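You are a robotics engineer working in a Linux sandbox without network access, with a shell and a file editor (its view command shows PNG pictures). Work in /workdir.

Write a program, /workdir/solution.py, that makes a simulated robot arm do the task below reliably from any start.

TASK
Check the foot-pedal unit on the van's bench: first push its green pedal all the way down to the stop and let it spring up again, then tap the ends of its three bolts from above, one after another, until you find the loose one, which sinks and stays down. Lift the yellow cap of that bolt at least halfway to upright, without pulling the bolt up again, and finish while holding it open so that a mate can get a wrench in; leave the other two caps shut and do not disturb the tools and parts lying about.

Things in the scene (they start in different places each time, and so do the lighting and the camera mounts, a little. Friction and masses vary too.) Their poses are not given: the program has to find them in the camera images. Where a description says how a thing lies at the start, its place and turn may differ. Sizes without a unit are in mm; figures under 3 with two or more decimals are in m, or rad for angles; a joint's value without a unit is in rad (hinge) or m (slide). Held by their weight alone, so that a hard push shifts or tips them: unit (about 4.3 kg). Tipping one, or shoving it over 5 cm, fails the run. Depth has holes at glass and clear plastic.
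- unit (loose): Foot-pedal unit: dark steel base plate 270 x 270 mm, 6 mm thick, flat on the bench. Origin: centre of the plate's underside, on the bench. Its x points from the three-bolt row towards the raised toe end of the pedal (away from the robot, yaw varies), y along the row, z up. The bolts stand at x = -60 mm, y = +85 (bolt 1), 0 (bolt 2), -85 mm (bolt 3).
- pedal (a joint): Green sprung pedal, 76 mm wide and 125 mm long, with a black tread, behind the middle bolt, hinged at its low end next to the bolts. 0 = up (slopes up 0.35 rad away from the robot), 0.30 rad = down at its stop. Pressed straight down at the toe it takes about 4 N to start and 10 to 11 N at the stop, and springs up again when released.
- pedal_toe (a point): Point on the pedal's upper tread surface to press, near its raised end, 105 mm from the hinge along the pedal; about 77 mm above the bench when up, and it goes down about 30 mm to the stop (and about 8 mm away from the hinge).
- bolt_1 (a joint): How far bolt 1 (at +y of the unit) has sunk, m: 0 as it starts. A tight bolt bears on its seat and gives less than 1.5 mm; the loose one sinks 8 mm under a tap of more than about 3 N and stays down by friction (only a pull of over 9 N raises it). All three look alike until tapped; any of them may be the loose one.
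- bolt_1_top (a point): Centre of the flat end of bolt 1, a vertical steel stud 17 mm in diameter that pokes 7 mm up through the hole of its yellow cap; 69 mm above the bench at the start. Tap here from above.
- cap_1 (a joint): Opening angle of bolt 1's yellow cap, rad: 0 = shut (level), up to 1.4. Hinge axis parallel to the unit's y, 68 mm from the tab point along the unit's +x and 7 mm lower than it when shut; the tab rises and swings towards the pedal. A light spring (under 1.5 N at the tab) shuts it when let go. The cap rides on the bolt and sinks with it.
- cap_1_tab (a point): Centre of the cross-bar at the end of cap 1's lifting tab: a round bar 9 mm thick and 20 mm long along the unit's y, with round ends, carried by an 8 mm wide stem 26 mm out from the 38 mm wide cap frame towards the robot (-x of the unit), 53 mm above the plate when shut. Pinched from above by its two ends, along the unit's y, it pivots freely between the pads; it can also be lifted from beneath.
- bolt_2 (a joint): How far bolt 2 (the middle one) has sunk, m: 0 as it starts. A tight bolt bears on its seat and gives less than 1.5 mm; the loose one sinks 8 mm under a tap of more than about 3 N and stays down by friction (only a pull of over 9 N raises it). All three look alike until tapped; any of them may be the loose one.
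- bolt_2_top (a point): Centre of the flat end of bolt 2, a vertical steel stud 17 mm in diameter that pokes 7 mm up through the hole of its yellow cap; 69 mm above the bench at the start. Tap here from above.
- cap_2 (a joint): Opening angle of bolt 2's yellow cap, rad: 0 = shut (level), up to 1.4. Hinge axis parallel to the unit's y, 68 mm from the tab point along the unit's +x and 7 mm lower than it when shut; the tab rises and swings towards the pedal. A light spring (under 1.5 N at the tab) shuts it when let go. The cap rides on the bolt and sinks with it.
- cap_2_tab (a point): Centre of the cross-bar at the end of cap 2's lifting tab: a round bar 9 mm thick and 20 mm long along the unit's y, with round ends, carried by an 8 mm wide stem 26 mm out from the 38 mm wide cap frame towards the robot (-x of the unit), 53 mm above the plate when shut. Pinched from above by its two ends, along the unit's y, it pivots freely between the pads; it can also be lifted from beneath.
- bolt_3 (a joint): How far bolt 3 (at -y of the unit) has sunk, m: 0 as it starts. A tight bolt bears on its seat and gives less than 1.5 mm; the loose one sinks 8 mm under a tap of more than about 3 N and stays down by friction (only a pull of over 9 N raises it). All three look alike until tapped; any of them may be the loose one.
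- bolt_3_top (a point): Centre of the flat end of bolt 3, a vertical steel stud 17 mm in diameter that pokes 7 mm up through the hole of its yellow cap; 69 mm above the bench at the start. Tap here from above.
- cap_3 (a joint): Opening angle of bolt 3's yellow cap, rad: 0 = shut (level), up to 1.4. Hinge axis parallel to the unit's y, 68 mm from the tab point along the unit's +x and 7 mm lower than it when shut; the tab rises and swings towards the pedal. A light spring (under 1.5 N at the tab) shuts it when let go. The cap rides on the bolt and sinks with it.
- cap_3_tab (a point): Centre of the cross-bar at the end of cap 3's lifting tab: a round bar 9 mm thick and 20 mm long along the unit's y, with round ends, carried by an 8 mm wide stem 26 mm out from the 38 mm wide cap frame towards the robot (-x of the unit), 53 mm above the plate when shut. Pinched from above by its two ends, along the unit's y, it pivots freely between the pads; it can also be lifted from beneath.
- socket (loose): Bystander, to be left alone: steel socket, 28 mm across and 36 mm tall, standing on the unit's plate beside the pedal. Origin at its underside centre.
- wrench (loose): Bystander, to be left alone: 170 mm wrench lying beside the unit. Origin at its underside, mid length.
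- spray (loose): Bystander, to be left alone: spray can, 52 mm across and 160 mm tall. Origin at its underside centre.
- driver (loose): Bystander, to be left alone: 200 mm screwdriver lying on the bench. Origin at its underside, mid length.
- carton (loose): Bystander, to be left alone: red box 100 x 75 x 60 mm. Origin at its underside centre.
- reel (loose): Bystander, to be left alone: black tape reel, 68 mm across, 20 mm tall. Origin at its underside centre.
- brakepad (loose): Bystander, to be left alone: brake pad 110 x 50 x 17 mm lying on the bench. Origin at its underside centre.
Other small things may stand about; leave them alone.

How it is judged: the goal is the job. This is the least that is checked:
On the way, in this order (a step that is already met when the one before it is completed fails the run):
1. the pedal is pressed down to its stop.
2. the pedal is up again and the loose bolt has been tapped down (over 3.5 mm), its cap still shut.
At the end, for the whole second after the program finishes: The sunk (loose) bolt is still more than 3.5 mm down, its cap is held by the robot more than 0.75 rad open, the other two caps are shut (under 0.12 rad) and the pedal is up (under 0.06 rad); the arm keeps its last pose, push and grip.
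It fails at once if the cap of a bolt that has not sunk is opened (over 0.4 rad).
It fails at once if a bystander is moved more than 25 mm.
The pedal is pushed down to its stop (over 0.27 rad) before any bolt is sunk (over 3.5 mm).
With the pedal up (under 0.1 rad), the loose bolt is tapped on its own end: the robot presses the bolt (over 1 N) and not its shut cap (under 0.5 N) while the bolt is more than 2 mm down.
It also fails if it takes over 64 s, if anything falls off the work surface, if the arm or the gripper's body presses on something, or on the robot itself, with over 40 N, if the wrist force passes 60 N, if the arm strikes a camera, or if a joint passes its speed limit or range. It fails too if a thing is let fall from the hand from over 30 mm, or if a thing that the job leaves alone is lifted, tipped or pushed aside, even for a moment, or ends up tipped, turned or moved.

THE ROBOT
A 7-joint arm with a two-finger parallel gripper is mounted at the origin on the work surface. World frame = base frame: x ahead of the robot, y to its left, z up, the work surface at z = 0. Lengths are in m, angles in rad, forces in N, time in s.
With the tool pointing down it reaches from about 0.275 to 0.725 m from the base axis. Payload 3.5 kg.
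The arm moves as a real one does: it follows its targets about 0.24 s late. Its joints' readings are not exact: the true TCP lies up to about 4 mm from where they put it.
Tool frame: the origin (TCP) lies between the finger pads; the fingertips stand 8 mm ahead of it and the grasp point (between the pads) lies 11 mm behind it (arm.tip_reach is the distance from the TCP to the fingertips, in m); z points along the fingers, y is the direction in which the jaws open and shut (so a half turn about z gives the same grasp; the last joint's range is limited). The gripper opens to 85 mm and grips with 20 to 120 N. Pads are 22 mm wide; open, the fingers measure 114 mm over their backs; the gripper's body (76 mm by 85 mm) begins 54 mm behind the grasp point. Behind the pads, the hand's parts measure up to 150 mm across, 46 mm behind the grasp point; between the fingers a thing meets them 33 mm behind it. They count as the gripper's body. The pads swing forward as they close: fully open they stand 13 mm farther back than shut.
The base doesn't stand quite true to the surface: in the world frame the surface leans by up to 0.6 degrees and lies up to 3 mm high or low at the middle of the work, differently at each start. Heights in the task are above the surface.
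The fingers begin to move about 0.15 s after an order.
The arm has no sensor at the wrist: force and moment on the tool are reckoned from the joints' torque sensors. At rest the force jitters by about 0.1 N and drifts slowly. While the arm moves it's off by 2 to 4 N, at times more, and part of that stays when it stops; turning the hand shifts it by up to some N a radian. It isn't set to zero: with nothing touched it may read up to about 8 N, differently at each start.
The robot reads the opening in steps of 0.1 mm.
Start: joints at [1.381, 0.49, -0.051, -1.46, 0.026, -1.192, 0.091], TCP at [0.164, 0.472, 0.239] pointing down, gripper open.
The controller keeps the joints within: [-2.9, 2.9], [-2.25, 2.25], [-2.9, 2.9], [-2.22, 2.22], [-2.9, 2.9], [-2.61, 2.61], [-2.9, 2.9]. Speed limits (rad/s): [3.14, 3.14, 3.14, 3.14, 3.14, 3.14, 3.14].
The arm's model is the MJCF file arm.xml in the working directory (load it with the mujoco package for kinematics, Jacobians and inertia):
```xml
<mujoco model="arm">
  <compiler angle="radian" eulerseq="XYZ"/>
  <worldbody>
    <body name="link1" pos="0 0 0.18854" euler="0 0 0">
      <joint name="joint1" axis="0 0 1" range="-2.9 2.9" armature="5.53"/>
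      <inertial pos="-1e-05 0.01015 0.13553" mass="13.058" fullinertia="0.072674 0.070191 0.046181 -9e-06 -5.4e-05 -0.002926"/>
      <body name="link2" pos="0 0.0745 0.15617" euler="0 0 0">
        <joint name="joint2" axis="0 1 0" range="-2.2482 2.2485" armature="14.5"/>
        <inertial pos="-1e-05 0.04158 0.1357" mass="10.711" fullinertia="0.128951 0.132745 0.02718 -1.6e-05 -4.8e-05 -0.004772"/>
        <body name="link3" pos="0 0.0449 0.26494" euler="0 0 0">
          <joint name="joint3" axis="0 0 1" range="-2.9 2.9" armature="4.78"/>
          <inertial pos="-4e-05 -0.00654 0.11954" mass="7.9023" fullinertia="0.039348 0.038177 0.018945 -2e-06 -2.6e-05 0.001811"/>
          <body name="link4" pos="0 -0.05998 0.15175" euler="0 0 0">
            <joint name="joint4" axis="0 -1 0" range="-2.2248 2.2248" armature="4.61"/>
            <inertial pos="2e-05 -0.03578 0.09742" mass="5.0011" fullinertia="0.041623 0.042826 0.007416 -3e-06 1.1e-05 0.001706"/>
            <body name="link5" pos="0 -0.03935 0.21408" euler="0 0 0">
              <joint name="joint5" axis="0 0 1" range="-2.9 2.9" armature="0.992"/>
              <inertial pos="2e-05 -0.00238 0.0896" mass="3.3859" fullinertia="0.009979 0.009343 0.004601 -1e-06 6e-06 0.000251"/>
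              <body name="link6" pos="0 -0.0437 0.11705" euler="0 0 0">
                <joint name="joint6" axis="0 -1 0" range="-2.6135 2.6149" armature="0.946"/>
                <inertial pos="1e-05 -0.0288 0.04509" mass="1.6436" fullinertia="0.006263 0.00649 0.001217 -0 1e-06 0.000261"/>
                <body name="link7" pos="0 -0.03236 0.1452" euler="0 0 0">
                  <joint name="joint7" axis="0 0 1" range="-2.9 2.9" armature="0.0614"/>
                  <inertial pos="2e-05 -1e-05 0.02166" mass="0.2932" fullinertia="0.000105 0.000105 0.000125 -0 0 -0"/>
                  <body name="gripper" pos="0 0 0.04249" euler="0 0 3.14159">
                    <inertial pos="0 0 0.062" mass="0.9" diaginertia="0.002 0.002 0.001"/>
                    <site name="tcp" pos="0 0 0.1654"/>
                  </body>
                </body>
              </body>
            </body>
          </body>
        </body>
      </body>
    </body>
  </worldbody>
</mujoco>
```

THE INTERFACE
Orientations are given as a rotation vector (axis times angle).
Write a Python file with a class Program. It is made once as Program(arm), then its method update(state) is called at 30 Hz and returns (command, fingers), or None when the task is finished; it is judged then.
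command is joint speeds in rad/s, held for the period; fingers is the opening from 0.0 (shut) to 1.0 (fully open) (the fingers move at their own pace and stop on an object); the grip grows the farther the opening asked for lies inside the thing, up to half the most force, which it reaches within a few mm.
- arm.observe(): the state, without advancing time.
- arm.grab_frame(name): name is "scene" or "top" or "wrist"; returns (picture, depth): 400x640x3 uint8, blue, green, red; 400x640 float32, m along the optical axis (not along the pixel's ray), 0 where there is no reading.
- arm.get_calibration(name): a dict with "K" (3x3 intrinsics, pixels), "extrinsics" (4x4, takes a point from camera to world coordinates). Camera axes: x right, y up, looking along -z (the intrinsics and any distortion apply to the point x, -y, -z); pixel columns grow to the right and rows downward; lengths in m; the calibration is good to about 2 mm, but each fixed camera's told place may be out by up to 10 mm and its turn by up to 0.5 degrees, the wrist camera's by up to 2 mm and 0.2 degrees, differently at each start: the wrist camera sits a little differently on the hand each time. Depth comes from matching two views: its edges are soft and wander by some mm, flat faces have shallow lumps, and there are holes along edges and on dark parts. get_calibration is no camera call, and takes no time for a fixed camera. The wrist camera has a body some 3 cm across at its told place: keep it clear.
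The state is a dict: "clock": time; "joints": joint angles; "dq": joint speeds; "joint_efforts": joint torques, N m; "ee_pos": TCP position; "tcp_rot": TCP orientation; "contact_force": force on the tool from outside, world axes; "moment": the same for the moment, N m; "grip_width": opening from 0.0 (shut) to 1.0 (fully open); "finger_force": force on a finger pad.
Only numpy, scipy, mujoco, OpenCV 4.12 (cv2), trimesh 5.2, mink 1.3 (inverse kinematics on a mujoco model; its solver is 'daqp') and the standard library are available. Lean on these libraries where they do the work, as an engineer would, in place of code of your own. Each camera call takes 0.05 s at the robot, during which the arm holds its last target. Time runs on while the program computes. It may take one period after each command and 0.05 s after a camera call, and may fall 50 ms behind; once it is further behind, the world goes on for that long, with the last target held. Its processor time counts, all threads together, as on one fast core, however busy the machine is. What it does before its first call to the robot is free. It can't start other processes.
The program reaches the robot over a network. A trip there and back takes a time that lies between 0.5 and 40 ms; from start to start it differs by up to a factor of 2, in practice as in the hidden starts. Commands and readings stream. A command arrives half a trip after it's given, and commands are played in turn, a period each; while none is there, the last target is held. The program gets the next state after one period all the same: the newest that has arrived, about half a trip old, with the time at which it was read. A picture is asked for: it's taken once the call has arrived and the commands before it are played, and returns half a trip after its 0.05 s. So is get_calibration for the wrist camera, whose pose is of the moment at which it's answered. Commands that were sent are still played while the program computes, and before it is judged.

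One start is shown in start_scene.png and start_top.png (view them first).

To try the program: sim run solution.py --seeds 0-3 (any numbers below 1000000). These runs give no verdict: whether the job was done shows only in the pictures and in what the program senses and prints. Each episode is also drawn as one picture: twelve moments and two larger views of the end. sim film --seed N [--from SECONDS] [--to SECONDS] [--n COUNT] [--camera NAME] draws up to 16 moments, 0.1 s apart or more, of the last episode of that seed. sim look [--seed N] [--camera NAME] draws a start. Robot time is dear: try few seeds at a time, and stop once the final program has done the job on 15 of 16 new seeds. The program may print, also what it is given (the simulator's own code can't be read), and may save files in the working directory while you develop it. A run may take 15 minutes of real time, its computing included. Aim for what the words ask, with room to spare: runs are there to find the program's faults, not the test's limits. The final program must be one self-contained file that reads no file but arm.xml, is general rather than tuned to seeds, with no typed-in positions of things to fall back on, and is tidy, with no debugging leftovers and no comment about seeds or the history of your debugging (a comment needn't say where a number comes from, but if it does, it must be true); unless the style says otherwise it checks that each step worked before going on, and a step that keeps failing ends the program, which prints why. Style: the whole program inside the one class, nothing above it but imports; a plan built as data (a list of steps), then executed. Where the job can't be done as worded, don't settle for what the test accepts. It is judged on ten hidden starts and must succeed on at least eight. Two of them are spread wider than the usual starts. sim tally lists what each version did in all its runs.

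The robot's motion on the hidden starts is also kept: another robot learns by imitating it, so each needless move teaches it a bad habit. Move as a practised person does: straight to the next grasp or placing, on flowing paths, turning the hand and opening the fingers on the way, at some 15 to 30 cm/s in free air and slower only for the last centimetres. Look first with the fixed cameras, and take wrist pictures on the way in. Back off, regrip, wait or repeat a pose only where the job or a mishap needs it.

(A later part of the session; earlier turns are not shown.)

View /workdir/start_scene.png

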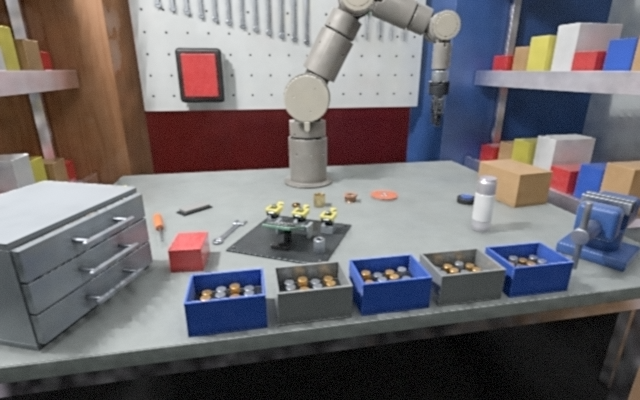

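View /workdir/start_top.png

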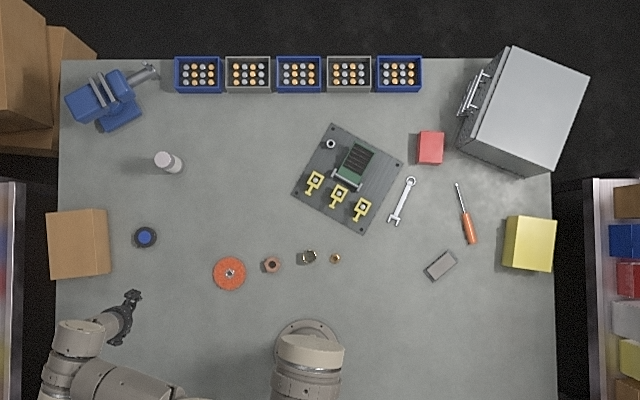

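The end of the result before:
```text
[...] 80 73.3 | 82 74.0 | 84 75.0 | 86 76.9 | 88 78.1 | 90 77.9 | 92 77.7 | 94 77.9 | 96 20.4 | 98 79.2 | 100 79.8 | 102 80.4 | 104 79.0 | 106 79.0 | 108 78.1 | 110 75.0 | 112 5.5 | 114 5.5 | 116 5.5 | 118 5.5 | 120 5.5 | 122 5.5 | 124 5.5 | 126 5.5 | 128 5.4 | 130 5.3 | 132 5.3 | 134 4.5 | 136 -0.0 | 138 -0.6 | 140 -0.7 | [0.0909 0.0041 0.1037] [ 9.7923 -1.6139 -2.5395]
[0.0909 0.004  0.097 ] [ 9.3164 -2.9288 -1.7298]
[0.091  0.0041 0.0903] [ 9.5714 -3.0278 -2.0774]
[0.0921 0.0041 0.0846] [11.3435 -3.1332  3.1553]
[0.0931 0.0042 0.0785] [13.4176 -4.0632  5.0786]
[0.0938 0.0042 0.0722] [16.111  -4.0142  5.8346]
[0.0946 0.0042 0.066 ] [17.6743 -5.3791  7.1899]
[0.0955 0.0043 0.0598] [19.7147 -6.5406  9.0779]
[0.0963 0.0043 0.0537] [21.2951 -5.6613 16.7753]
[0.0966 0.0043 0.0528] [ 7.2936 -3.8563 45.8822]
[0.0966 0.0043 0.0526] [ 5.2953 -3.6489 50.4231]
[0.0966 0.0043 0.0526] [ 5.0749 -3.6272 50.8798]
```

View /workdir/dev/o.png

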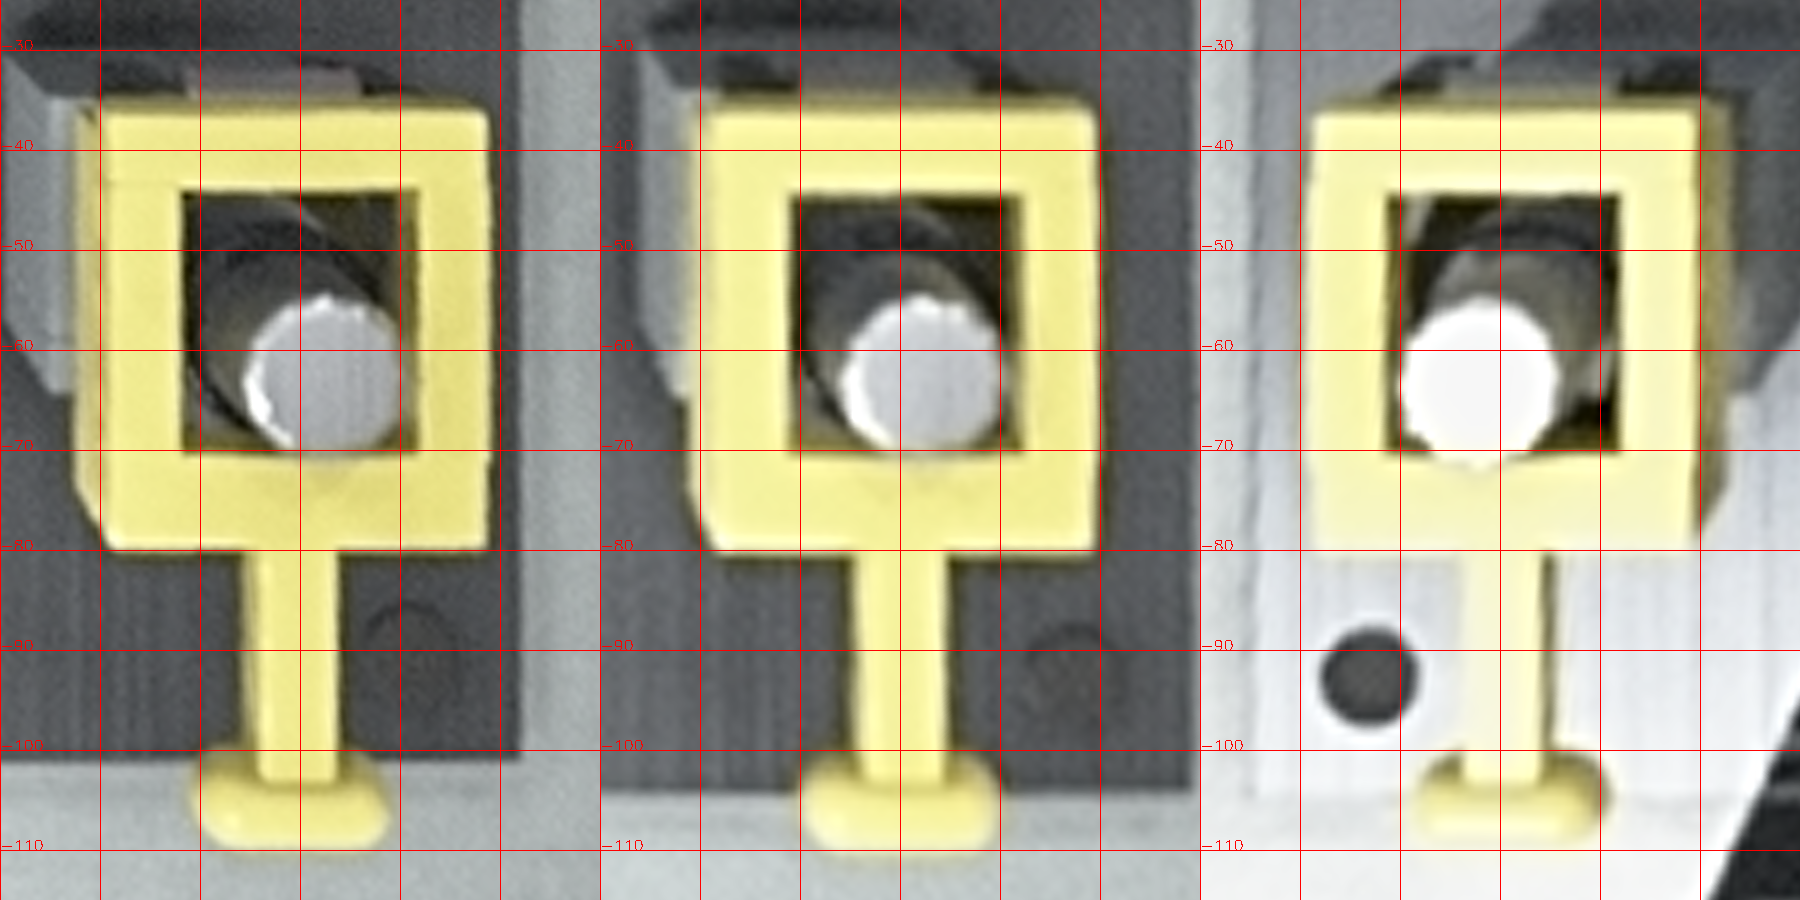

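```bash
cd /workdir && for s in $(seq 100 123); do f=$(sim look --seed $s --camera top | sed 's/picture: //'); cp $f dev/top_$s.png; done; python - <<'E'
import cv2,numpy as np
I=[cv2.imread(f'dev/top_{s}.png')[50:300,140:460] for s in range(100,124)]
cv2.imwrite('dev/o.png',np.vstack([np.hstack(I[i*6:i*6+6]) for i in range(4)]))
E
```

View /workdir/dev/o.png

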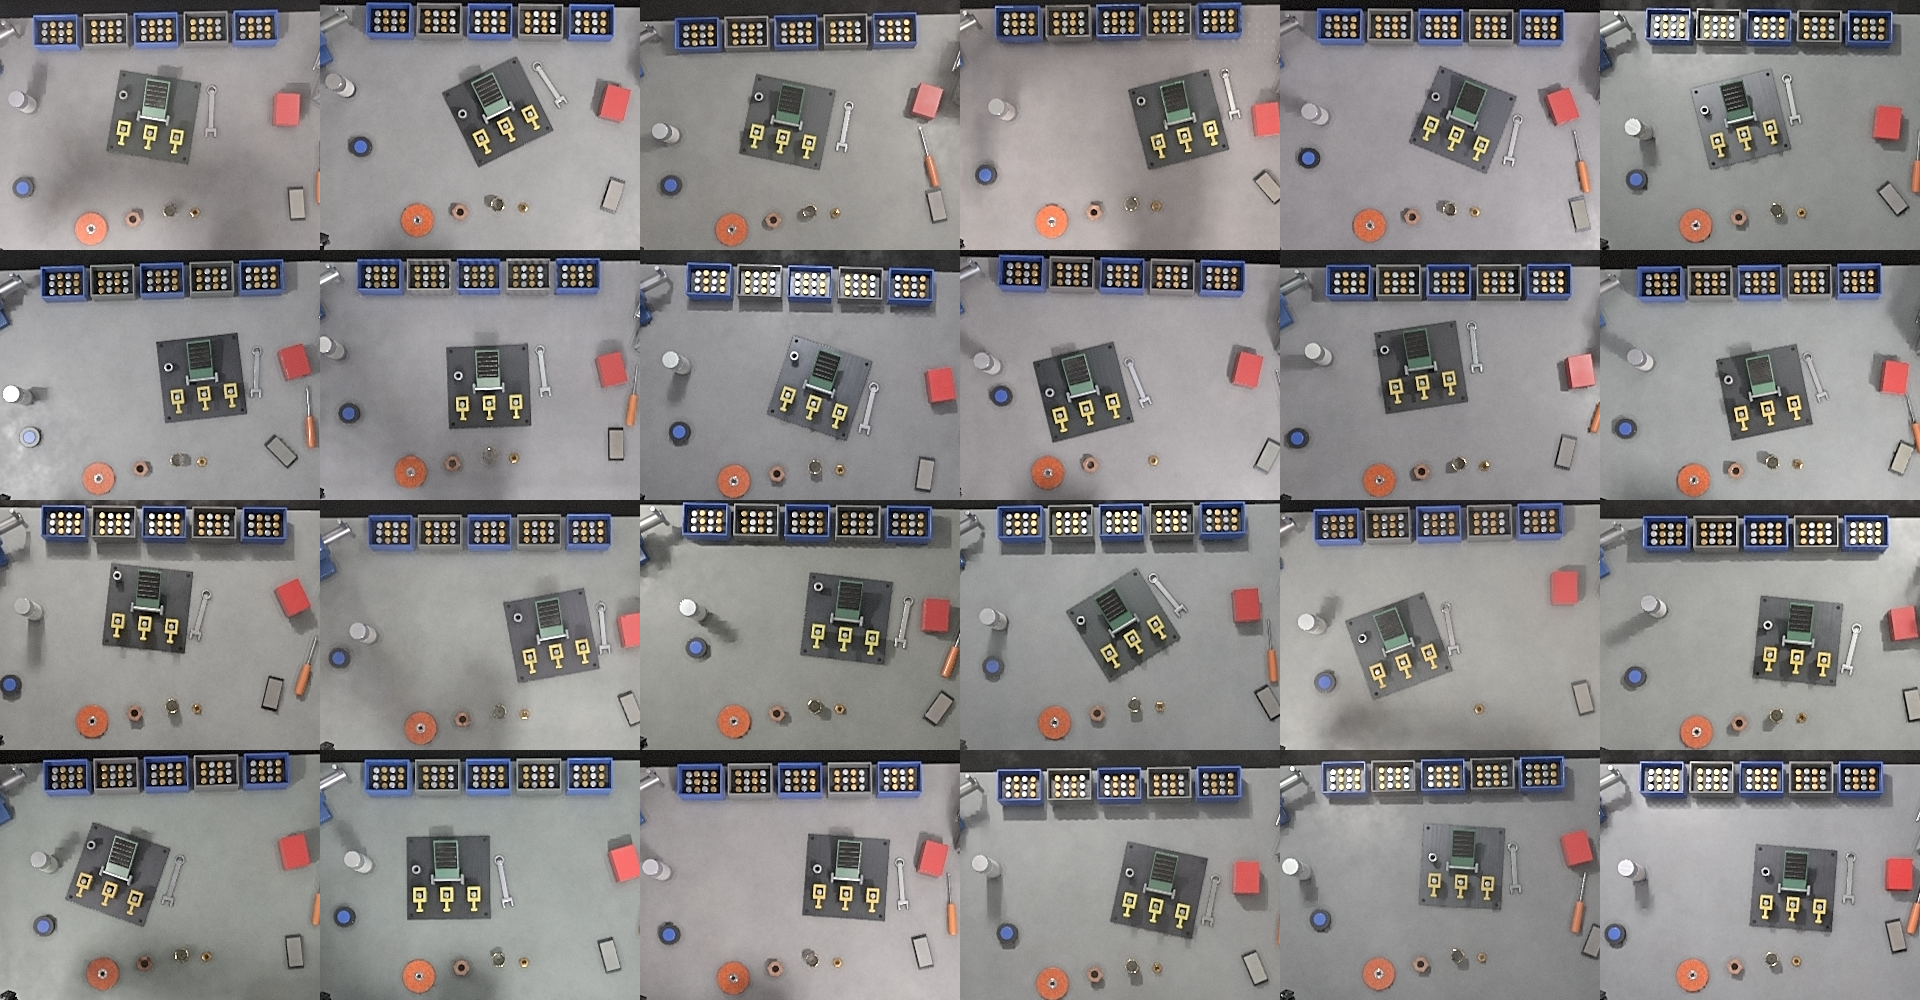

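```bash
cd /workdir && cat > solution.py <<'E'
from collections import deque, namedtuple

import cv2
import mink
import mujoco
import numpy as np
from scipy.interpolate import BPoly, CubicHermiteSpline
from scipy.spatial.transform import Rotation


class Program:
    """Press the pedal, tap the bolts until one sinks, and hold that bolt's cap open.

    The plan is a list of steps. Each step is a generator that moves the hand's
    reference pose once per control period and raises Failed if its check fails.
    Lengths are in m; "unit axes" are those of the foot-pedal unit.
    """

    class Failed(Exception):
        """A step did not do its job."""

    Step = namedtuple("Step", "name action args skip_if retry_from", defaults=((), None, None))
    View = namedtuple("View", "yellow depth K pose")

    DT = 1 / 30
    UP = np.array([0.0, 0.0, 1.0])
    ATTEMPTS = 3
    TIME_LIMIT = 60.0

    # The unit, in unit axes, measured from the top of a bolt.
    BOLT_HEIGHT = 0.069
    BOLT_Y = (0.085, 0.0, -0.085)
    SINK = 0.008
    CAP_TOP = -0.007
    CAP_FACE = ((-0.020, 0.024, 0.019, 1), (-0.010, 0.016, 0.012, 0),   # frame, hole,
                (-0.046, -0.020, 0.004, 1), (-0.049, -0.041, 0.009, 1))  # stem, cross-bar
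    TAB = np.array([-0.046, 0.0, -0.010])
    TAB_TO_HINGE = np.array([0.068, 0.0, -0.007])
    TAB_LENGTH = 0.020
    TOE_UP = np.array([0.142, 0.0, 0.009])      # fingertips on the pedal, from the middle bolt
    TOE_DOWN = np.array([0.150, 0.0, -0.023])
    TREAD = np.array([0.105, 0.0, -0.008])      # a spot of the raised pedal's tread

    # Arm and gripper.
    DELAY, SMOOTHING = 0.10, 0.14               # the arm's lag: dead time, then a low-pass
    UPRIGHT_REACH = 0.67                        # farther out, the hand leans outwards
    HAND_LENGTH = 0.353
    MAX_JOINT_SPEED = 2.0
    STROKE = 0.085
    EXPOSURE = 0.05

    # Motion and touch.
    SPEED, ACCEL = 0.28, 0.6
    PEDAL_SPEED, CREEP, LIFT_SPEED = 0.06, 0.011, 0.06
    STOP_FORCE, TAP_FORCE, BUMP_FORCE = 17.0, 9.0, 14.0
    PINCH_GAP, PINCH_SQUEEZE, PINCH_DEPTH = 0.042, 0.004, 0.002
    OPEN_ANGLE = 1.15

    def __init__(self, arm):
        self.arm = arm
        self.model = mujoco.MjModel.from_xml_path("arm.xml")
        self.solver = mink.Configuration(self.model)
        self.kinematics = mink.Configuration(self.model)
        self.hand_task = mink.FrameTask("tcp", "site", position_cost=1.0, orientation_cost=0.5)
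        self.posture_task = mink.PostureTask(self.model, cost=[0, 0, 3e-3, 0, 0, 0, 0])
        self.posture_task.set_target(np.zeros(7))
        self.limits = [mink.ConfigurationLimit(self.model, min_distance_from_limits=0.05)]
        self.row_templates = {yaw: self.cap_template(self.BOLT_Y, yaw, 0.003, 0.125)
                              for yaw in np.radians(np.arange(-75, 76, 3))}
        self.one_cap_template = self.cap_template([0.0], 0.0, 0.0005, 0.055)

        self.state = arm.observe()
        self.recent = deque([self.state], maxlen=12)
        joints = np.array(self.state["joints"], float)
        hand = self.hand_pose(joints)
        self.camera_on_hand = np.linalg.inv(hand) @ arm.get_calibration("wrist")["extrinsics"]
        self.wrist_K = arm.get_calibration("wrist")["K"]
        self.solver.update(joints)

        # The reference that the steps move.
        self.position = hand[:3, 3].copy()
        self.yaw = np.arctan2(hand[1, 0], hand[0, 0])
        self.speed = 0.0
        self.opening = self.STROKE

        # The joint targets sent, and the steady offset of the joints from them.
        self.sent = deque([(self.state["clock"], joints)], maxlen=12)
        self.lagged = joints.copy()
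        self.offset = np.zeros(7)
        self.offset_weight = np.full(7, 3.0)
        self.in_free_air = False

        # What is known of the unit.
        self.unit_yaw = None
        self.bolts = None
        self.loose = None

        def found():
            return self.loose is not None

        self.plan = [
            self.Step("find the unit", self.find_unit),
            self.Step("press the pedal", self.press_pedal),
            self.Step("tap bolt 1", self.tap_bolt, (0,), skip_if=found),
            self.Step("tap bolt 2", self.tap_bolt, (1,), skip_if=found),
            self.Step("tap bolt 3", self.tap_bolt, (2,), skip_if=found),
            self.Step("reach for the tab", self.reach_tab, retry_from="tap bolt 1"),
            self.Step("pinch the tab", self.pinch_tab, retry_from="reach for the tab"),
            self.Step("lift the cap", self.lift_cap, retry_from="reach for the tab"),
        ]
        self.pedal_seen_up = False
        self.run = self.execute()

    # ------------------------------------------------------------------ execution

    def update(self, state):
        self.record(state)
        if state["clock"] > self.TIME_LIMIT:
            print("Stopped: out of time.")
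            return None
        try:
            next(self.run)
        except StopIteration:
            return None
        return self.joint_speeds(), self.opening / self.STROKE

    def execute(self):
        names = [step.name for step in self.plan]
        failures = dict.fromkeys(names, 0)
        index = 0
        while index < len(self.plan):
            step = self.plan[index]
            index += 1
            if step.skip_if and step.skip_if():
                continue
            try:
                result = yield from step.action(*step.args)
                print(f"{self.state['clock']:5.1f} s  {step.name}: {result}")
            except self.Failed as why:
                failures[step.name] += 1
                print(f"{self.state['clock']:5.1f} s  {step.name} failed: {why}")
                yield from self.back_off()
                if failures[step.name] == self.ATTEMPTS:
                    print(f"Stopped: '{step.name}' failed {self.ATTEMPTS} times, last because {why}.")
                    return
                index = names.index(step.retry_from or step.name)

    # ---------------------------------------------------------------------- steps

    def find_unit(self):
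        """Match the row of three caps in the top camera's picture."""
        yield
        calibration = self.arm.get_calibration("top")
        picture, depth = self.arm.grab_frame("top")
        view = self.View(self.yellowness(picture), depth, calibration["K"], calibration["extrinsics"])
        centre, cell = np.array([0.5, 0.0, self.BOLT_HEIGHT + self.CAP_TOP]), 0.003
        plan_view = self.rectify(view, centre, 0.0, cell, (0.33, 0.55))
        score, shift, self.unit_yaw = max(
            (self.match(plan_view, template, cell) + (yaw,) for yaw, template in self.row_templates.items()),
            key=lambda found: found[0])
        if score < 0.45:
            raise self.Failed(f"no row of caps in the top picture (match {score:.2f})")
        middle = centre + shift - self.CAP_TOP * self.UP
        self.bolts = np.array([middle + self.along([0, y, 0]) for y in self.BOLT_Y])
        return f"middle bolt at {middle.round(3)}, yaw {self.unit_yaw:.2f}, match {score:.2f}"

    def press_pedal(self):
        """Swing in over the bolts, looking at them, and push the toe down to the stop."""
        def toe(offset):
            return self.bolts[1] + self.along(offset) + self.arm.tip_reach * self.UP

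        def near_the_row():
            return np.linalg.norm((self.tcp - self.bolts[1])[:2]) < 0.14

        self.opening = 0.0
        if near_the_row() or self.position[2] < toe(self.TOE_UP)[2] + 0.08:
            via = [self.position + 0.04 * self.UP, toe(self.TOE_UP) + 0.05 * self.UP]
            glance = None
        else:
            over_tabs = self.bolts[1] + self.along([-0.10, 0, 0.15])
            via = [over_tabs, over_tabs, toe(self.TOE_UP) + 0.12 * self.UP]
            glance = (near_the_row, self.refine_unit)
        yield from self.sweep(via, lambda: toe(self.TOE_UP) + 0.004 * self.UP, self.PEDAL_SPEED, glance)

        rest = self.resting_force()
        stop = toe(self.TOE_DOWN)
        down = stop - self.position
        down /= np.linalg.norm(down)
        while self.force[2] - rest[2] < self.STOP_FORCE:
            left = self.position[2] - stop[2]
            if left < -0.02:
                raise self.Failed("the pedal's stop was not felt")
            self.speed = np.clip(np.sqrt(2 * self.ACCEL * max(left, 0)), self.CREEP, self.PEDAL_SPEED)
            self.position = self.position + (down if left > 0 else -self.UP) * self.speed * self.DT
            yield
        self.speed = 0.0
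        above = self.tcp[2] - stop[2]
        if abs(above) > 0.006:
            raise self.Failed(f"the hand was stopped {above * 1e3:+.1f} mm from the pedal's stop")
        return f"stop felt {above * 1e3:+.1f} mm from where it was expected"

    def tap_bolt(self, index):
        """Come down on a bolt's end with shut fingers and feel how far it gives."""
        def end():
            return self.bolts[index] + self.arm.tip_reach * self.UP

        def past_the_pedal():
            return self.unit_axes.T[0] @ (self.tcp - self.bolts[index]) < 0.04

        self.opening = 0.0
        if self.pedal_seen_up:
            via = [self.position + 0.035 * self.UP, end() + 0.035 * self.UP]
            glance = None
        else:
            released = self.position + self.along([-0.015, 0, 0.075])
            via = [released, released, end() + 0.07 * self.UP, end() + 0.06 * self.UP]
            glance = (past_the_pedal, self.check_pedal_up)
        yield from self.sweep(via, lambda: end() + 0.002 * self.UP, self.CREEP, glance)

        rest = self.resting_force()
        self.speed = 0.0
        while self.force[2] - rest[2] < self.TAP_FORCE:
            if end()[2] - self.tcp[2] > self.SINK + 0.006:
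                raise self.Failed("the bolt's end was not felt")
            self.position = self.position - self.CREEP * self.DT * self.UP
            yield
        gave = end()[2] - self.tcp[2]
        if gave < -0.005:
            raise self.Failed(f"something was met {-gave * 1e3:.1f} mm above the bolt")
        if gave > 0.6 * self.SINK:
            self.loose = index
        self.felt_height = self.tcp[2] - self.arm.tip_reach
        return f"gave {gave * 1e3:.1f} mm, {'tight' if self.loose is None else 'loose'}"

    def reach_tab(self):
        """Open the fingers and drop them round the tab, seeing on the way that its cap stayed down."""
        if self.loose is None:
            raise self.Failed("none of the bolts sank")
        unsunk = self.bolts[self.loose].copy()
        bolt = unsunk - self.SINK * self.UP
        stayed_down = []

        def grip():
            return bolt + self.along(self.TAB) - self.PINCH_DEPTH * self.UP

        def confirm(view):
            seen = self.locate_bolt(view, bolt)
            if seen is None:
                raise self.Failed("the cap is not to be seen")
            stayed_down.append(unsunk[2] - seen[2])
            if stayed_down[0] < 0.55 * self.SINK:
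                self.loose = None
                raise self.Failed(f"the cap is only {stayed_down[0] * 1e3:.1f} mm down")
            bolt[:] = seen

        def over_the_stem():
            return self.unit_axes.T[0] @ (self.tcp - bolt) < -0.012

        self.opening = self.PINCH_GAP
        via = [self.position + 0.035 * self.UP, grip() + 0.06 * self.UP, grip() + 0.045 * self.UP]
        yield from self.sweep(via, grip, 0.0, (over_the_stem, confirm), top_speed=0.15, guarded=True)
        return f"its cap is seen {stayed_down[0] * 1e3:.1f} mm down"

    def pinch_tab(self):
        """Shut the fingers on the ends of the cross-bar."""
        yield from self.wait(0.1)
        self.opening = self.TAB_LENGTH - self.PINCH_SQUEEZE
        for _ in range(round(1.5 / self.DT)):
            yield
            if all(self.holds_tab(state) for state in list(self.recent)[-3:]):
                return f"held at {self.width * 1e3:.1f} mm"
        raise self.Failed(f"the fingers shut to {self.width * 1e3:.1f} mm")

    def lift_cap(self):
        """Carry the tab round the hinge, giving way to any pull or push on it."""
        start, start_tcp = self.position.copy(), self.tcp.copy()
        rest = self.resting_force()
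        radius = np.linalg.norm(self.TAB_TO_HINGE)
        give = np.zeros(2)                      # outwards from the hinge, and along its axis
        moving = round(1.5 * self.OPEN_ANGLE * radius / self.LIFT_SPEED / self.DT)
        for tick in range(1, moving + round(0.45 / self.DT)):
            angle = self.OPEN_ANGLE * self.ease(tick / moving)
            spoke = Rotation.from_euler("y", angle).apply(-self.TAB_TO_HINGE)
            directions = np.array([self.along(spoke / radius), self.along([0, 1, 0])])
            load = directions @ (self.force - rest)
            give += 3e-4 * self.DT * (load - np.clip(load, [-2.0, -3.0], [4.0, 3.0]))
            self.position = start + self.along(self.TAB_TO_HINGE + spoke) + give @ directions
            yield
            if not self.holds_tab(self.state):
                raise self.Failed("the tab slipped from the fingers")
            if np.linalg.norm(self.force - rest) > 2 * self.BUMP_FORCE:
                raise self.Failed("the cap is stuck")
        spoke = self.unit_axes.T @ (self.tcp - start_tcp) - self.TAB_TO_HINGE
        opened = np.arctan2(spoke[2], -spoke[0]) - np.arctan2(-self.TAB_TO_HINGE[2], self.TAB_TO_HINGE[0])
        if opened < 0.9:
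            raise self.Failed(f"the cap opened only {opened:.2f} rad")
        return f"held {opened:.2f} rad open"

    def back_off(self):
        """After a failure: let go of the tab, if it is held, and rise clear of the unit."""
        self.speed = 0.0
        if self.bolts is None:
            return
        if self.opening > 0:
            self.opening = self.PINCH_GAP
            yield from self.wait(0.6)
        rise = self.bolts[1, 2] + 0.05 - self.position[2]
        if rise > 0.002:
            clear = self.position + rise * self.UP
            yield from self.sweep([], lambda: clear, 0.0)

    # --------------------------------------------------------------------- motion

    def sweep(self, via, goal, end_speed, glance=None, top_speed=SPEED, guarded=False):
        """Follow a Bezier curve to goal(), turning the hand square to the unit on the way.

        glance = (when, use): once when() holds, a wrist picture goes to use(); if that
        shifts goal(), the rest of the path bends over to it. A guarded sweep fails on a bump.
        """
        planned = goal()
        curve = BPoly(np.array([self.position, *via, planned])[:, None], [0, 1])
        points = curve(np.linspace(0, 1, 200))
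        times, speeds = self.timing(points, top_speed, end_speed)
        ticks = int(np.ceil(times[-1] / self.DT))
        start_yaw = self.yaw
        shift, shift_from, rest = np.zeros(3), 0, None
        for tick in range(1, ticks + 1):
            if glance and (glance[0]() or tick == ticks):
                glance[1](self.wrist_view())
                glance, shift, shift_from = None, goal() - planned, tick - 1
            now = times[-1] * tick / ticks
            on_path = np.array([np.interp(now, times, axis) for axis in points.T])
            self.position = on_path + shift * self.ease((tick - shift_from) / max(0.7 * (ticks - shift_from), 1))
            self.yaw = start_yaw + (self.unit_yaw - start_yaw) * self.ease(tick / (0.8 * ticks))
            self.speed = np.interp(now, times, speeds)
            self.in_free_air = now > 0.7
            yield
            self.in_free_air = False
            if guarded and now > 0.7:
                rest = self.resting_force() if rest is None else rest
                if self.force[2] - rest[2] > self.BUMP_FORCE:
                    raise self.Failed("the fingers bumped into something")

    def timing(self, points, top_speed, end_speed):
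        """Times and speeds along a polyline, within the speed and acceleration limits."""
        chords = np.diff(points, axis=0)
        lengths = np.maximum(np.linalg.norm(chords, axis=1), 1e-9)
        bends = np.linalg.norm(np.diff(chords / lengths[:, None], axis=0), axis=1) / lengths[1:]
        squared = np.r_[self.speed ** 2, np.minimum(top_speed ** 2, self.ACCEL / (bends + 1e-9)), end_speed ** 2]
        gained = 2 * self.ACCEL * np.r_[0, np.cumsum(lengths)]
        squared = np.minimum.accumulate(squared - gained) + gained
        squared = np.minimum.accumulate((squared + gained)[::-1])[::-1] - gained
        speeds = np.sqrt(np.maximum(squared, 0))
        return np.r_[0, np.cumsum(2 * lengths / (speeds[:-1] + speeds[1:]))], speeds

    def wait(self, seconds):
        for _ in range(round(seconds / self.DT)):
            yield

    @staticmethod
    def ease(share):
        share = min(share, 1.0)
        return share * share * (3 - 2 * share)

    def joint_speeds(self):
        """The command that takes the joint targets to the reference pose in one period."""
        reach = np.linalg.norm(self.position[:2])
        lean = np.cross(self.position, self.UP) / reach * max(reach - self.UPRIGHT_REACH, 0) / self.HAND_LENGTH
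        turn = Rotation.from_rotvec(lean) * Rotation.from_euler("xz", [np.pi, self.yaw])
        self.hand_task.set_target(
            mink.SE3.from_rotation_and_translation(mink.SO3.from_matrix(turn.as_matrix()), self.position))
        for _ in range(2):
            step = mink.solve_ik(self.solver, [self.hand_task, self.posture_task], self.DT, "daqp",
                                 damping=1e-4, limits=self.limits)
            self.solver.integrate_inplace(step, self.DT)
        target = self.sent[-1][1]
        speeds = (self.solver.q - self.offset - target) / self.DT
        speeds /= max(1.0, np.abs(speeds).max() / self.MAX_JOINT_SPEED)
        self.sent.append((self.state["clock"], target))
        self.sent.append((self.state["clock"] + 0.99 * self.DT, target + speeds * self.DT))
        return speeds

    # -------------------------------------------------------------------- sensing

    def record(self, state):
        """Keep a new state, and learn the joints' steady offset while they move freely."""
        elapsed = state["clock"] - self.state["clock"]
        if elapsed <= 0:
            return
        self.state = state
        self.recent.append(state)
        times, targets = zip(*self.sent)
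        then = state["clock"] - self.DELAY - elapsed / 2
        delayed = np.array([np.interp(then, times, joint) for joint in np.transpose(targets)])
        self.lagged += (delayed - self.lagged) * (1 - np.exp(-elapsed / self.SMOOTHING))
        if self.in_free_air:
            weight = 1 / (1 + (np.asarray(state["dq"]) / 0.15) ** 2)
            self.offset_weight = 0.98 * self.offset_weight + weight
            self.offset += (state["joints"] - self.lagged - self.offset) * weight / self.offset_weight

    @property
    def tcp(self):
        return np.asarray(self.state["ee_pos"])

    @property
    def force(self):
        return np.asarray(self.state["contact_force"])

    @property
    def width(self):
        return self.state["grip_width"] * self.STROKE

    def resting_force(self):
        return np.median([state["contact_force"] for state in list(self.recent)[-5:]], axis=0)

    def holds_tab(self, state):
        return abs(state["grip_width"] * self.STROKE - self.TAB_LENGTH) < 0.003 and state["finger_force"] > 5

    def hand_pose(self, joints):
        self.kinematics.update(np.asarray(joints, float))
        return self.kinematics.get_transform_frame_to_world("tcp", "site").as_matrix()

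    @property
    def unit_axes(self):
        return Rotation.from_euler("z", self.unit_yaw).as_matrix()

    def along(self, offset):
        """An offset in unit axes, in world axes."""
        return self.unit_axes @ offset

    # --------------------------------------------------------------------- vision

    def wrist_view(self):
        """A wrist picture, with the camera's pose at the moment it was taken."""
        before = self.state
        picture, depth = self.arm.grab_frame("wrist")
        after = self.arm.observe()
        joints = after["joints"]
        if after["clock"] > before["clock"]:
            states = (before, after)
            path = CubicHermiteSpline(*([state[key] for state in states] for key in ("clock", "joints", "dq")))
            joints = path(after["clock"] - self.EXPOSURE)
        return self.View(self.yellowness(picture), depth, self.wrist_K, self.hand_pose(joints) @ self.camera_on_hand)

    def refine_unit(self, view):
        """Correct the bolts' places and the unit's yaw from the caps in a wrist picture."""
        seen = [(y, self.locate_bolt(view, bolt)) for y, bolt in zip(self.BOLT_Y, self.bolts)]
        seen = [(y, bolt) for y, bolt in seen if bolt is not None]
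        if not seen:
            raise self.Failed("no cap is to be seen in the wrist picture")
        if len(seen) > 1:
            row = seen[0][1] - seen[-1][1]
            self.unit_yaw = np.arctan2(-row[0], row[1])
        middle = np.mean([bolt - self.along([0, y, 0]) for y, bolt in seen], axis=0)
        self.bolts = np.array([dict(seen).get(y, middle + self.along([0, y, 0])) for y in self.BOLT_Y])

    def check_pedal_up(self, view):
        self.refine_unit(view)
        tread = self.bolts[1] + self.along(self.TREAD)
        points = self.points_near(view, tread, 0.01, view.depth > 0)
        if len(points) < 20 or abs(np.median(points[:, 2]) - tread[2]) > 0.005:
            raise self.Failed("the pedal is not seen to have sprung up")
        self.pedal_seen_up = True

    def locate_bolt(self, view, guess):
        """The top of the bolt whose shut cap lies near guess, or None."""
        face = cv2.erode((view.yellow > 0.3).astype(np.uint8), np.ones((5, 5), np.uint8)) > 0
        centre = guess + self.CAP_TOP * self.UP
        points = self.points_near(view, centre, 0.04, face & (view.depth > 0))
        if len(points) < 60:
            return None
        centre[2] = np.median(points[:, 2])
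        cell = 0.0005
        plan_view = self.rectify(view, centre, self.unit_yaw, cell, (0.085, 0.085))
        score, shift = self.match(plan_view, self.one_cap_template, cell)
        if score < 0.7:
            return None
        return centre + self.along(shift) - self.CAP_TOP * self.UP

    @staticmethod
    def yellowness(picture):
        """Brightness where the picture is yellow, even palely so, and 0 elsewhere."""
        blue, green, red = cv2.split(picture.astype(np.float32))
        level = np.minimum(red, green)
        tint = level - blue - 0.7 * np.abs(red - green)
        return np.clip((tint - 8) / 25, 0, 1) * np.clip(level / 160, 0, 1)

    @staticmethod
    def points_near(view, centre, radius, mask):
        """World points of the masked pixels in an upright cylinder round centre."""
        rows, columns = np.nonzero(mask)
        K, depth = view.K, view.depth[rows, columns]
        rays = np.c_[(columns - K[0, 2]) / K[0, 0], (K[1, 2] - rows) / K[1, 1], -np.ones(len(rows))]
        points = (rays * depth[:, None]) @ view.pose[:3, :3].T + view.pose[:3, 3]
        away = points - centre
        return points[(np.hypot(away[:, 0], away[:, 1]) < radius) & (np.abs(away[:, 2]) < 0.03)]

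    @staticmethod
    def rectify(view, centre, yaw, cell, half_size):
        """The yellowness on a level plane through centre: rows along its x, columns along its y."""
        half = np.round(np.array(half_size) / cell).astype(int)
        axes = Rotation.from_euler("z", yaw).as_matrix()[:, :2] * cell
        plane = np.c_[axes[:, ::-1], centre - axes @ half - view.pose[:3, 3]]
        homography = view.K @ np.diag([1, -1, -1]) @ view.pose[:3, :3].T @ plane
        return cv2.warpPerspective(view.yellow, homography, tuple(2 * half[::-1] + 1),
                                   flags=cv2.INTER_LINEAR | cv2.WARP_INVERSE_MAP)

    def cap_template(self, bolt_ys, yaw, cell, half_size):
        """The top faces of shut caps, laid out as rectify() would show them."""
        half = round(half_size / cell)
        u, v = np.mgrid[-half:half + 1, -half:half + 1] * cell
        x, y = u * np.cos(yaw) + v * np.sin(yaw), v * np.cos(yaw) - u * np.sin(yaw)
        template = np.zeros(x.shape)
        for bolt_y in bolt_ys:
            for near, far, half_width, value in self.CAP_FACE:
                inside = np.minimum(np.minimum(x - near, far - x), half_width - np.abs(y - bolt_y))
                template += (value - template) * np.clip(inside / cell + 0.5, 0, 1)
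        return template.astype(np.float32)

    @staticmethod
    def match(image, template, cell):
        """The best match's score, and its place relative to the image's centre."""
        dither = 0.02 * (np.indices(image.shape).sum(axis=0) % 2).astype(np.float32)   # no flat patches
        scores = cv2.matchTemplate(image + dither, template, cv2.TM_CCOEFF_NORMED)
        best = np.unravel_index(np.argmax(scores), scores.shape)
        return float(scores[best]), np.r_[(best - (np.array(scores.shape) - 1) / 2) * cell, 0.0]
E
cat > dev/t_vis.py <<'E'
import sys,pickle,glob,time,numpy as np,cv2
sys.path.insert(0,'.'); from solution import Program
from scipy.interpolate import CubicHermiteSpline
np.set_printoptions(precision=4,suppress=True)
D=pickle.load(open(sorted(glob.glob('dev/p0_*'))[0],'rb'))
class A:
    tip_reach=.008
    def observe(s): return D['state']
    def get_calibration(s,n): return D[n][1]
    def grab_frame(s,n): return D[n][0]
p=Program(A())
def find():
    g=p.find_unit(); t=time.process_time()
    try:
        while 1: next(g)
    except StopIteration as e: print(e.value,'%.2f s'%(time.process_time()-t))
for f in sorted(glob.glob('dev/p0_*')): D=pickle.load(open(f,'rb')); find()
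for s in range(100,124): D['top']=((cv2.imread(f'dev/top_{s}.png'),None),D['top'][1]); find()
L,P,o,top=pickle.load(open(sorted(glob.glob('dev/p1_*'))[0],'rb')); D['top']=top; find(); B=p.bolts.copy(); print(B)
m=p.match
def mm(*a):
    r=m(*a); print('  score %.2f'%r[0],end=''); return r
p.match=mm
for k in range(4):
    (im,dep),c,t0,t1,t2,_=P[k]
    for dt in ((0,.025,.05) if k<2 else (0,)):
        q=CubicHermiteSpline([t0['clock'],t1['clock']],[t0['joints'],t1['joints']],[t0['dq'],t1['dq']])(t1['clock']-dt)
        v=p.View(p.yellowness(im),dep,c['K'],p.hand_pose(q)@p.camera_on_hand); t=time.process_time()
        r=[p.locate_bolt(v,b) for b in B]; print('\n',k,dt,r,time.process_time()-t)
cv2.imwrite('dev/o.png',np.vstack([np.hstack([p.yellowness(P[i+j*2][0][0]) for i in range(2)]) for j in range(2)])*255)
E
python dev/t_vis.py
```

View /workdir/dev/o.png

```text
middle bolt at [0.518 0.063 0.069], yaw -0.21, match 0.86 0.15 s
middle bolt at [ 0.488 -0.054  0.069], yaw -0.26, match 0.92 0.14 s
middle bolt at [ 0.56  -0.054  0.069], yaw 0.05, match 0.91 0.12 s
middle bolt at [ 0.482 -0.12   0.069], yaw -0.58, match 0.87 0.13 s
middle bolt at [0.554 0.051 0.069], yaw -0.16, match 0.84 0.09 s
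middle bolt at [ 0.575 -0.06   0.069], yaw 0.47, match 0.88 0.09 s
middle bolt at [0.542 0.075 0.069], yaw -0.21, match 0.88 0.08 s
middle bolt at [ 0.545 -0.18   0.069], yaw 0.26, match 0.86 0.09 s
middle bolt at [ 0.548 -0.03   0.069], yaw -0.42, match 0.88 0.08 s
middle bolt at [0.551 0.072 0.069], yaw 0.26, match 0.88 0.09 s
middle bolt at [ 0.518 -0.117  0.069], yaw 0.10, match 0.91 0.08 s
middle bolt at [ 0.491 -0.006  0.069], yaw 0.05, match 0.87 0.08 s
middle bolt at [ 0.491 -0.021  0.069], yaw -0.31, match 0.89 0.08 s
middle bolt at [0.476 0.126 0.069], yaw 0.26, match 0.89 0.08 s
middle bolt at [0.554 0.075 0.069], yaw 0.16, match 0.90 0.08 s
middle bolt at [ 0.473 -0.003  0.069], yaw 0.21, match 0.89 0.08 s
middle bolt at [0.584 0.069 0.069], yaw -0.10, match 0.92 0.08 s
middle bolt at [ 0.494 -0.216  0.069], yaw 0.16, match 0.88 0.08 s
middle bolt at [ 0.548 -0.12   0.069], yaw -0.10, match 0.86 0.08 s
middle bolt at [ 0.536 -0.018  0.069], yaw 0.52, match 0.89 0.08 s
middle bolt at [0.464 0.135 0.069], yaw 0.37, match 0.89 0.08 s
middle bolt at [ 0.476 -0.093  0.069], yaw -0.10, match 0.88 0.08 s
middle bolt at [0.536 0.18  0.069], yaw -0.37, match 0.90 0.08 s
middle bolt at [0.518 0.126 0.069], yaw 0.00, match 0.86 0.08 s
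middle bolt at [ 0.518 -0.123  0.069], yaw -0.10, match 0.89 0.08 s
middle bolt at [ 0.482 -0.09   0.069], yaw -0.21, match 0.87 0.08 s
middle bolt at [ 0.557 -0.045  0.069], yaw -0.05, match 0.90 0.08 s
middle bolt at [ 0.485 -0.081  0.069], yaw -0.10, match 0.88 0.08 s
middle bolt at [ 0.482 -0.12   0.069], yaw -0.58, match 0.87 0.11 s
[[ 0.5283 -0.0487  0.069 ]
 [ 0.482  -0.12    0.069 ]
 [ 0.4357 -0.1913  0.069 ]]
  score 0.79  score 0.87  score 0.53
 0 0 [array([ 0.5252, -0.0765,  0.0696]), array([ 0.4765, -0.1468,  0.0692]), None] 0.028460832999999575
  score 0.81  score 0.89  score 0.52
 0 0.025 [array([ 0.5236, -0.0642,  0.07  ]), array([ 0.4769, -0.1352,  0.0696]), None] 0.02583033000000068
  score 0.82  score 0.90  score 0.51
 0 0.05 [array([ 0.5219, -0.0511,  0.0705]), array([ 0.4773, -0.1235,  0.0701]), None] 0.021879382000000724
  score 0.92  score 0.91  score 0.86
 1 0 [array([ 0.5271, -0.0652,  0.0696]), array([ 0.4791, -0.1354,  0.0693]), array([ 0.4312, -0.2056,  0.069 ])] 0.02072807899999951
  score 0.92  score 0.91  score 0.86
 1 0.025 [array([ 0.524, -0.059,  0.07 ]), array([ 0.4773, -0.13  ,  0.0697]), array([ 0.4306, -0.2011,  0.0693])] 0.02355680299999996
  score 0.92  score 0.91  score 0.86
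 1 0.05 [array([ 0.5204, -0.0526,  0.0704]), array([ 0.4753, -0.124 ,  0.07  ]), array([ 0.4295, -0.1962,  0.0697])] 0.024020684999999986
  score 0.90  score 0.85  score 0.88
 2 0 [array([ 0.5195, -0.0531,  0.0706]), array([ 0.4744, -0.1252,  0.0701]), array([ 0.4284, -0.1961,  0.0697])] 0.019549057999999953
  score 0.89  score 0.76  score 0.89
 3 0 [array([ 0.52  , -0.0523,  0.0707]), array([ 0.4747, -0.1248,  0.0704]), array([ 0.4287, -0.1957,  0.0699])] 0.019849153000000008
[ WARN:0@3.861] global loadsave.cpp:1063 imwrite_ Unsupported depth image for selected encoder is fallbacked to CV_8U.
```

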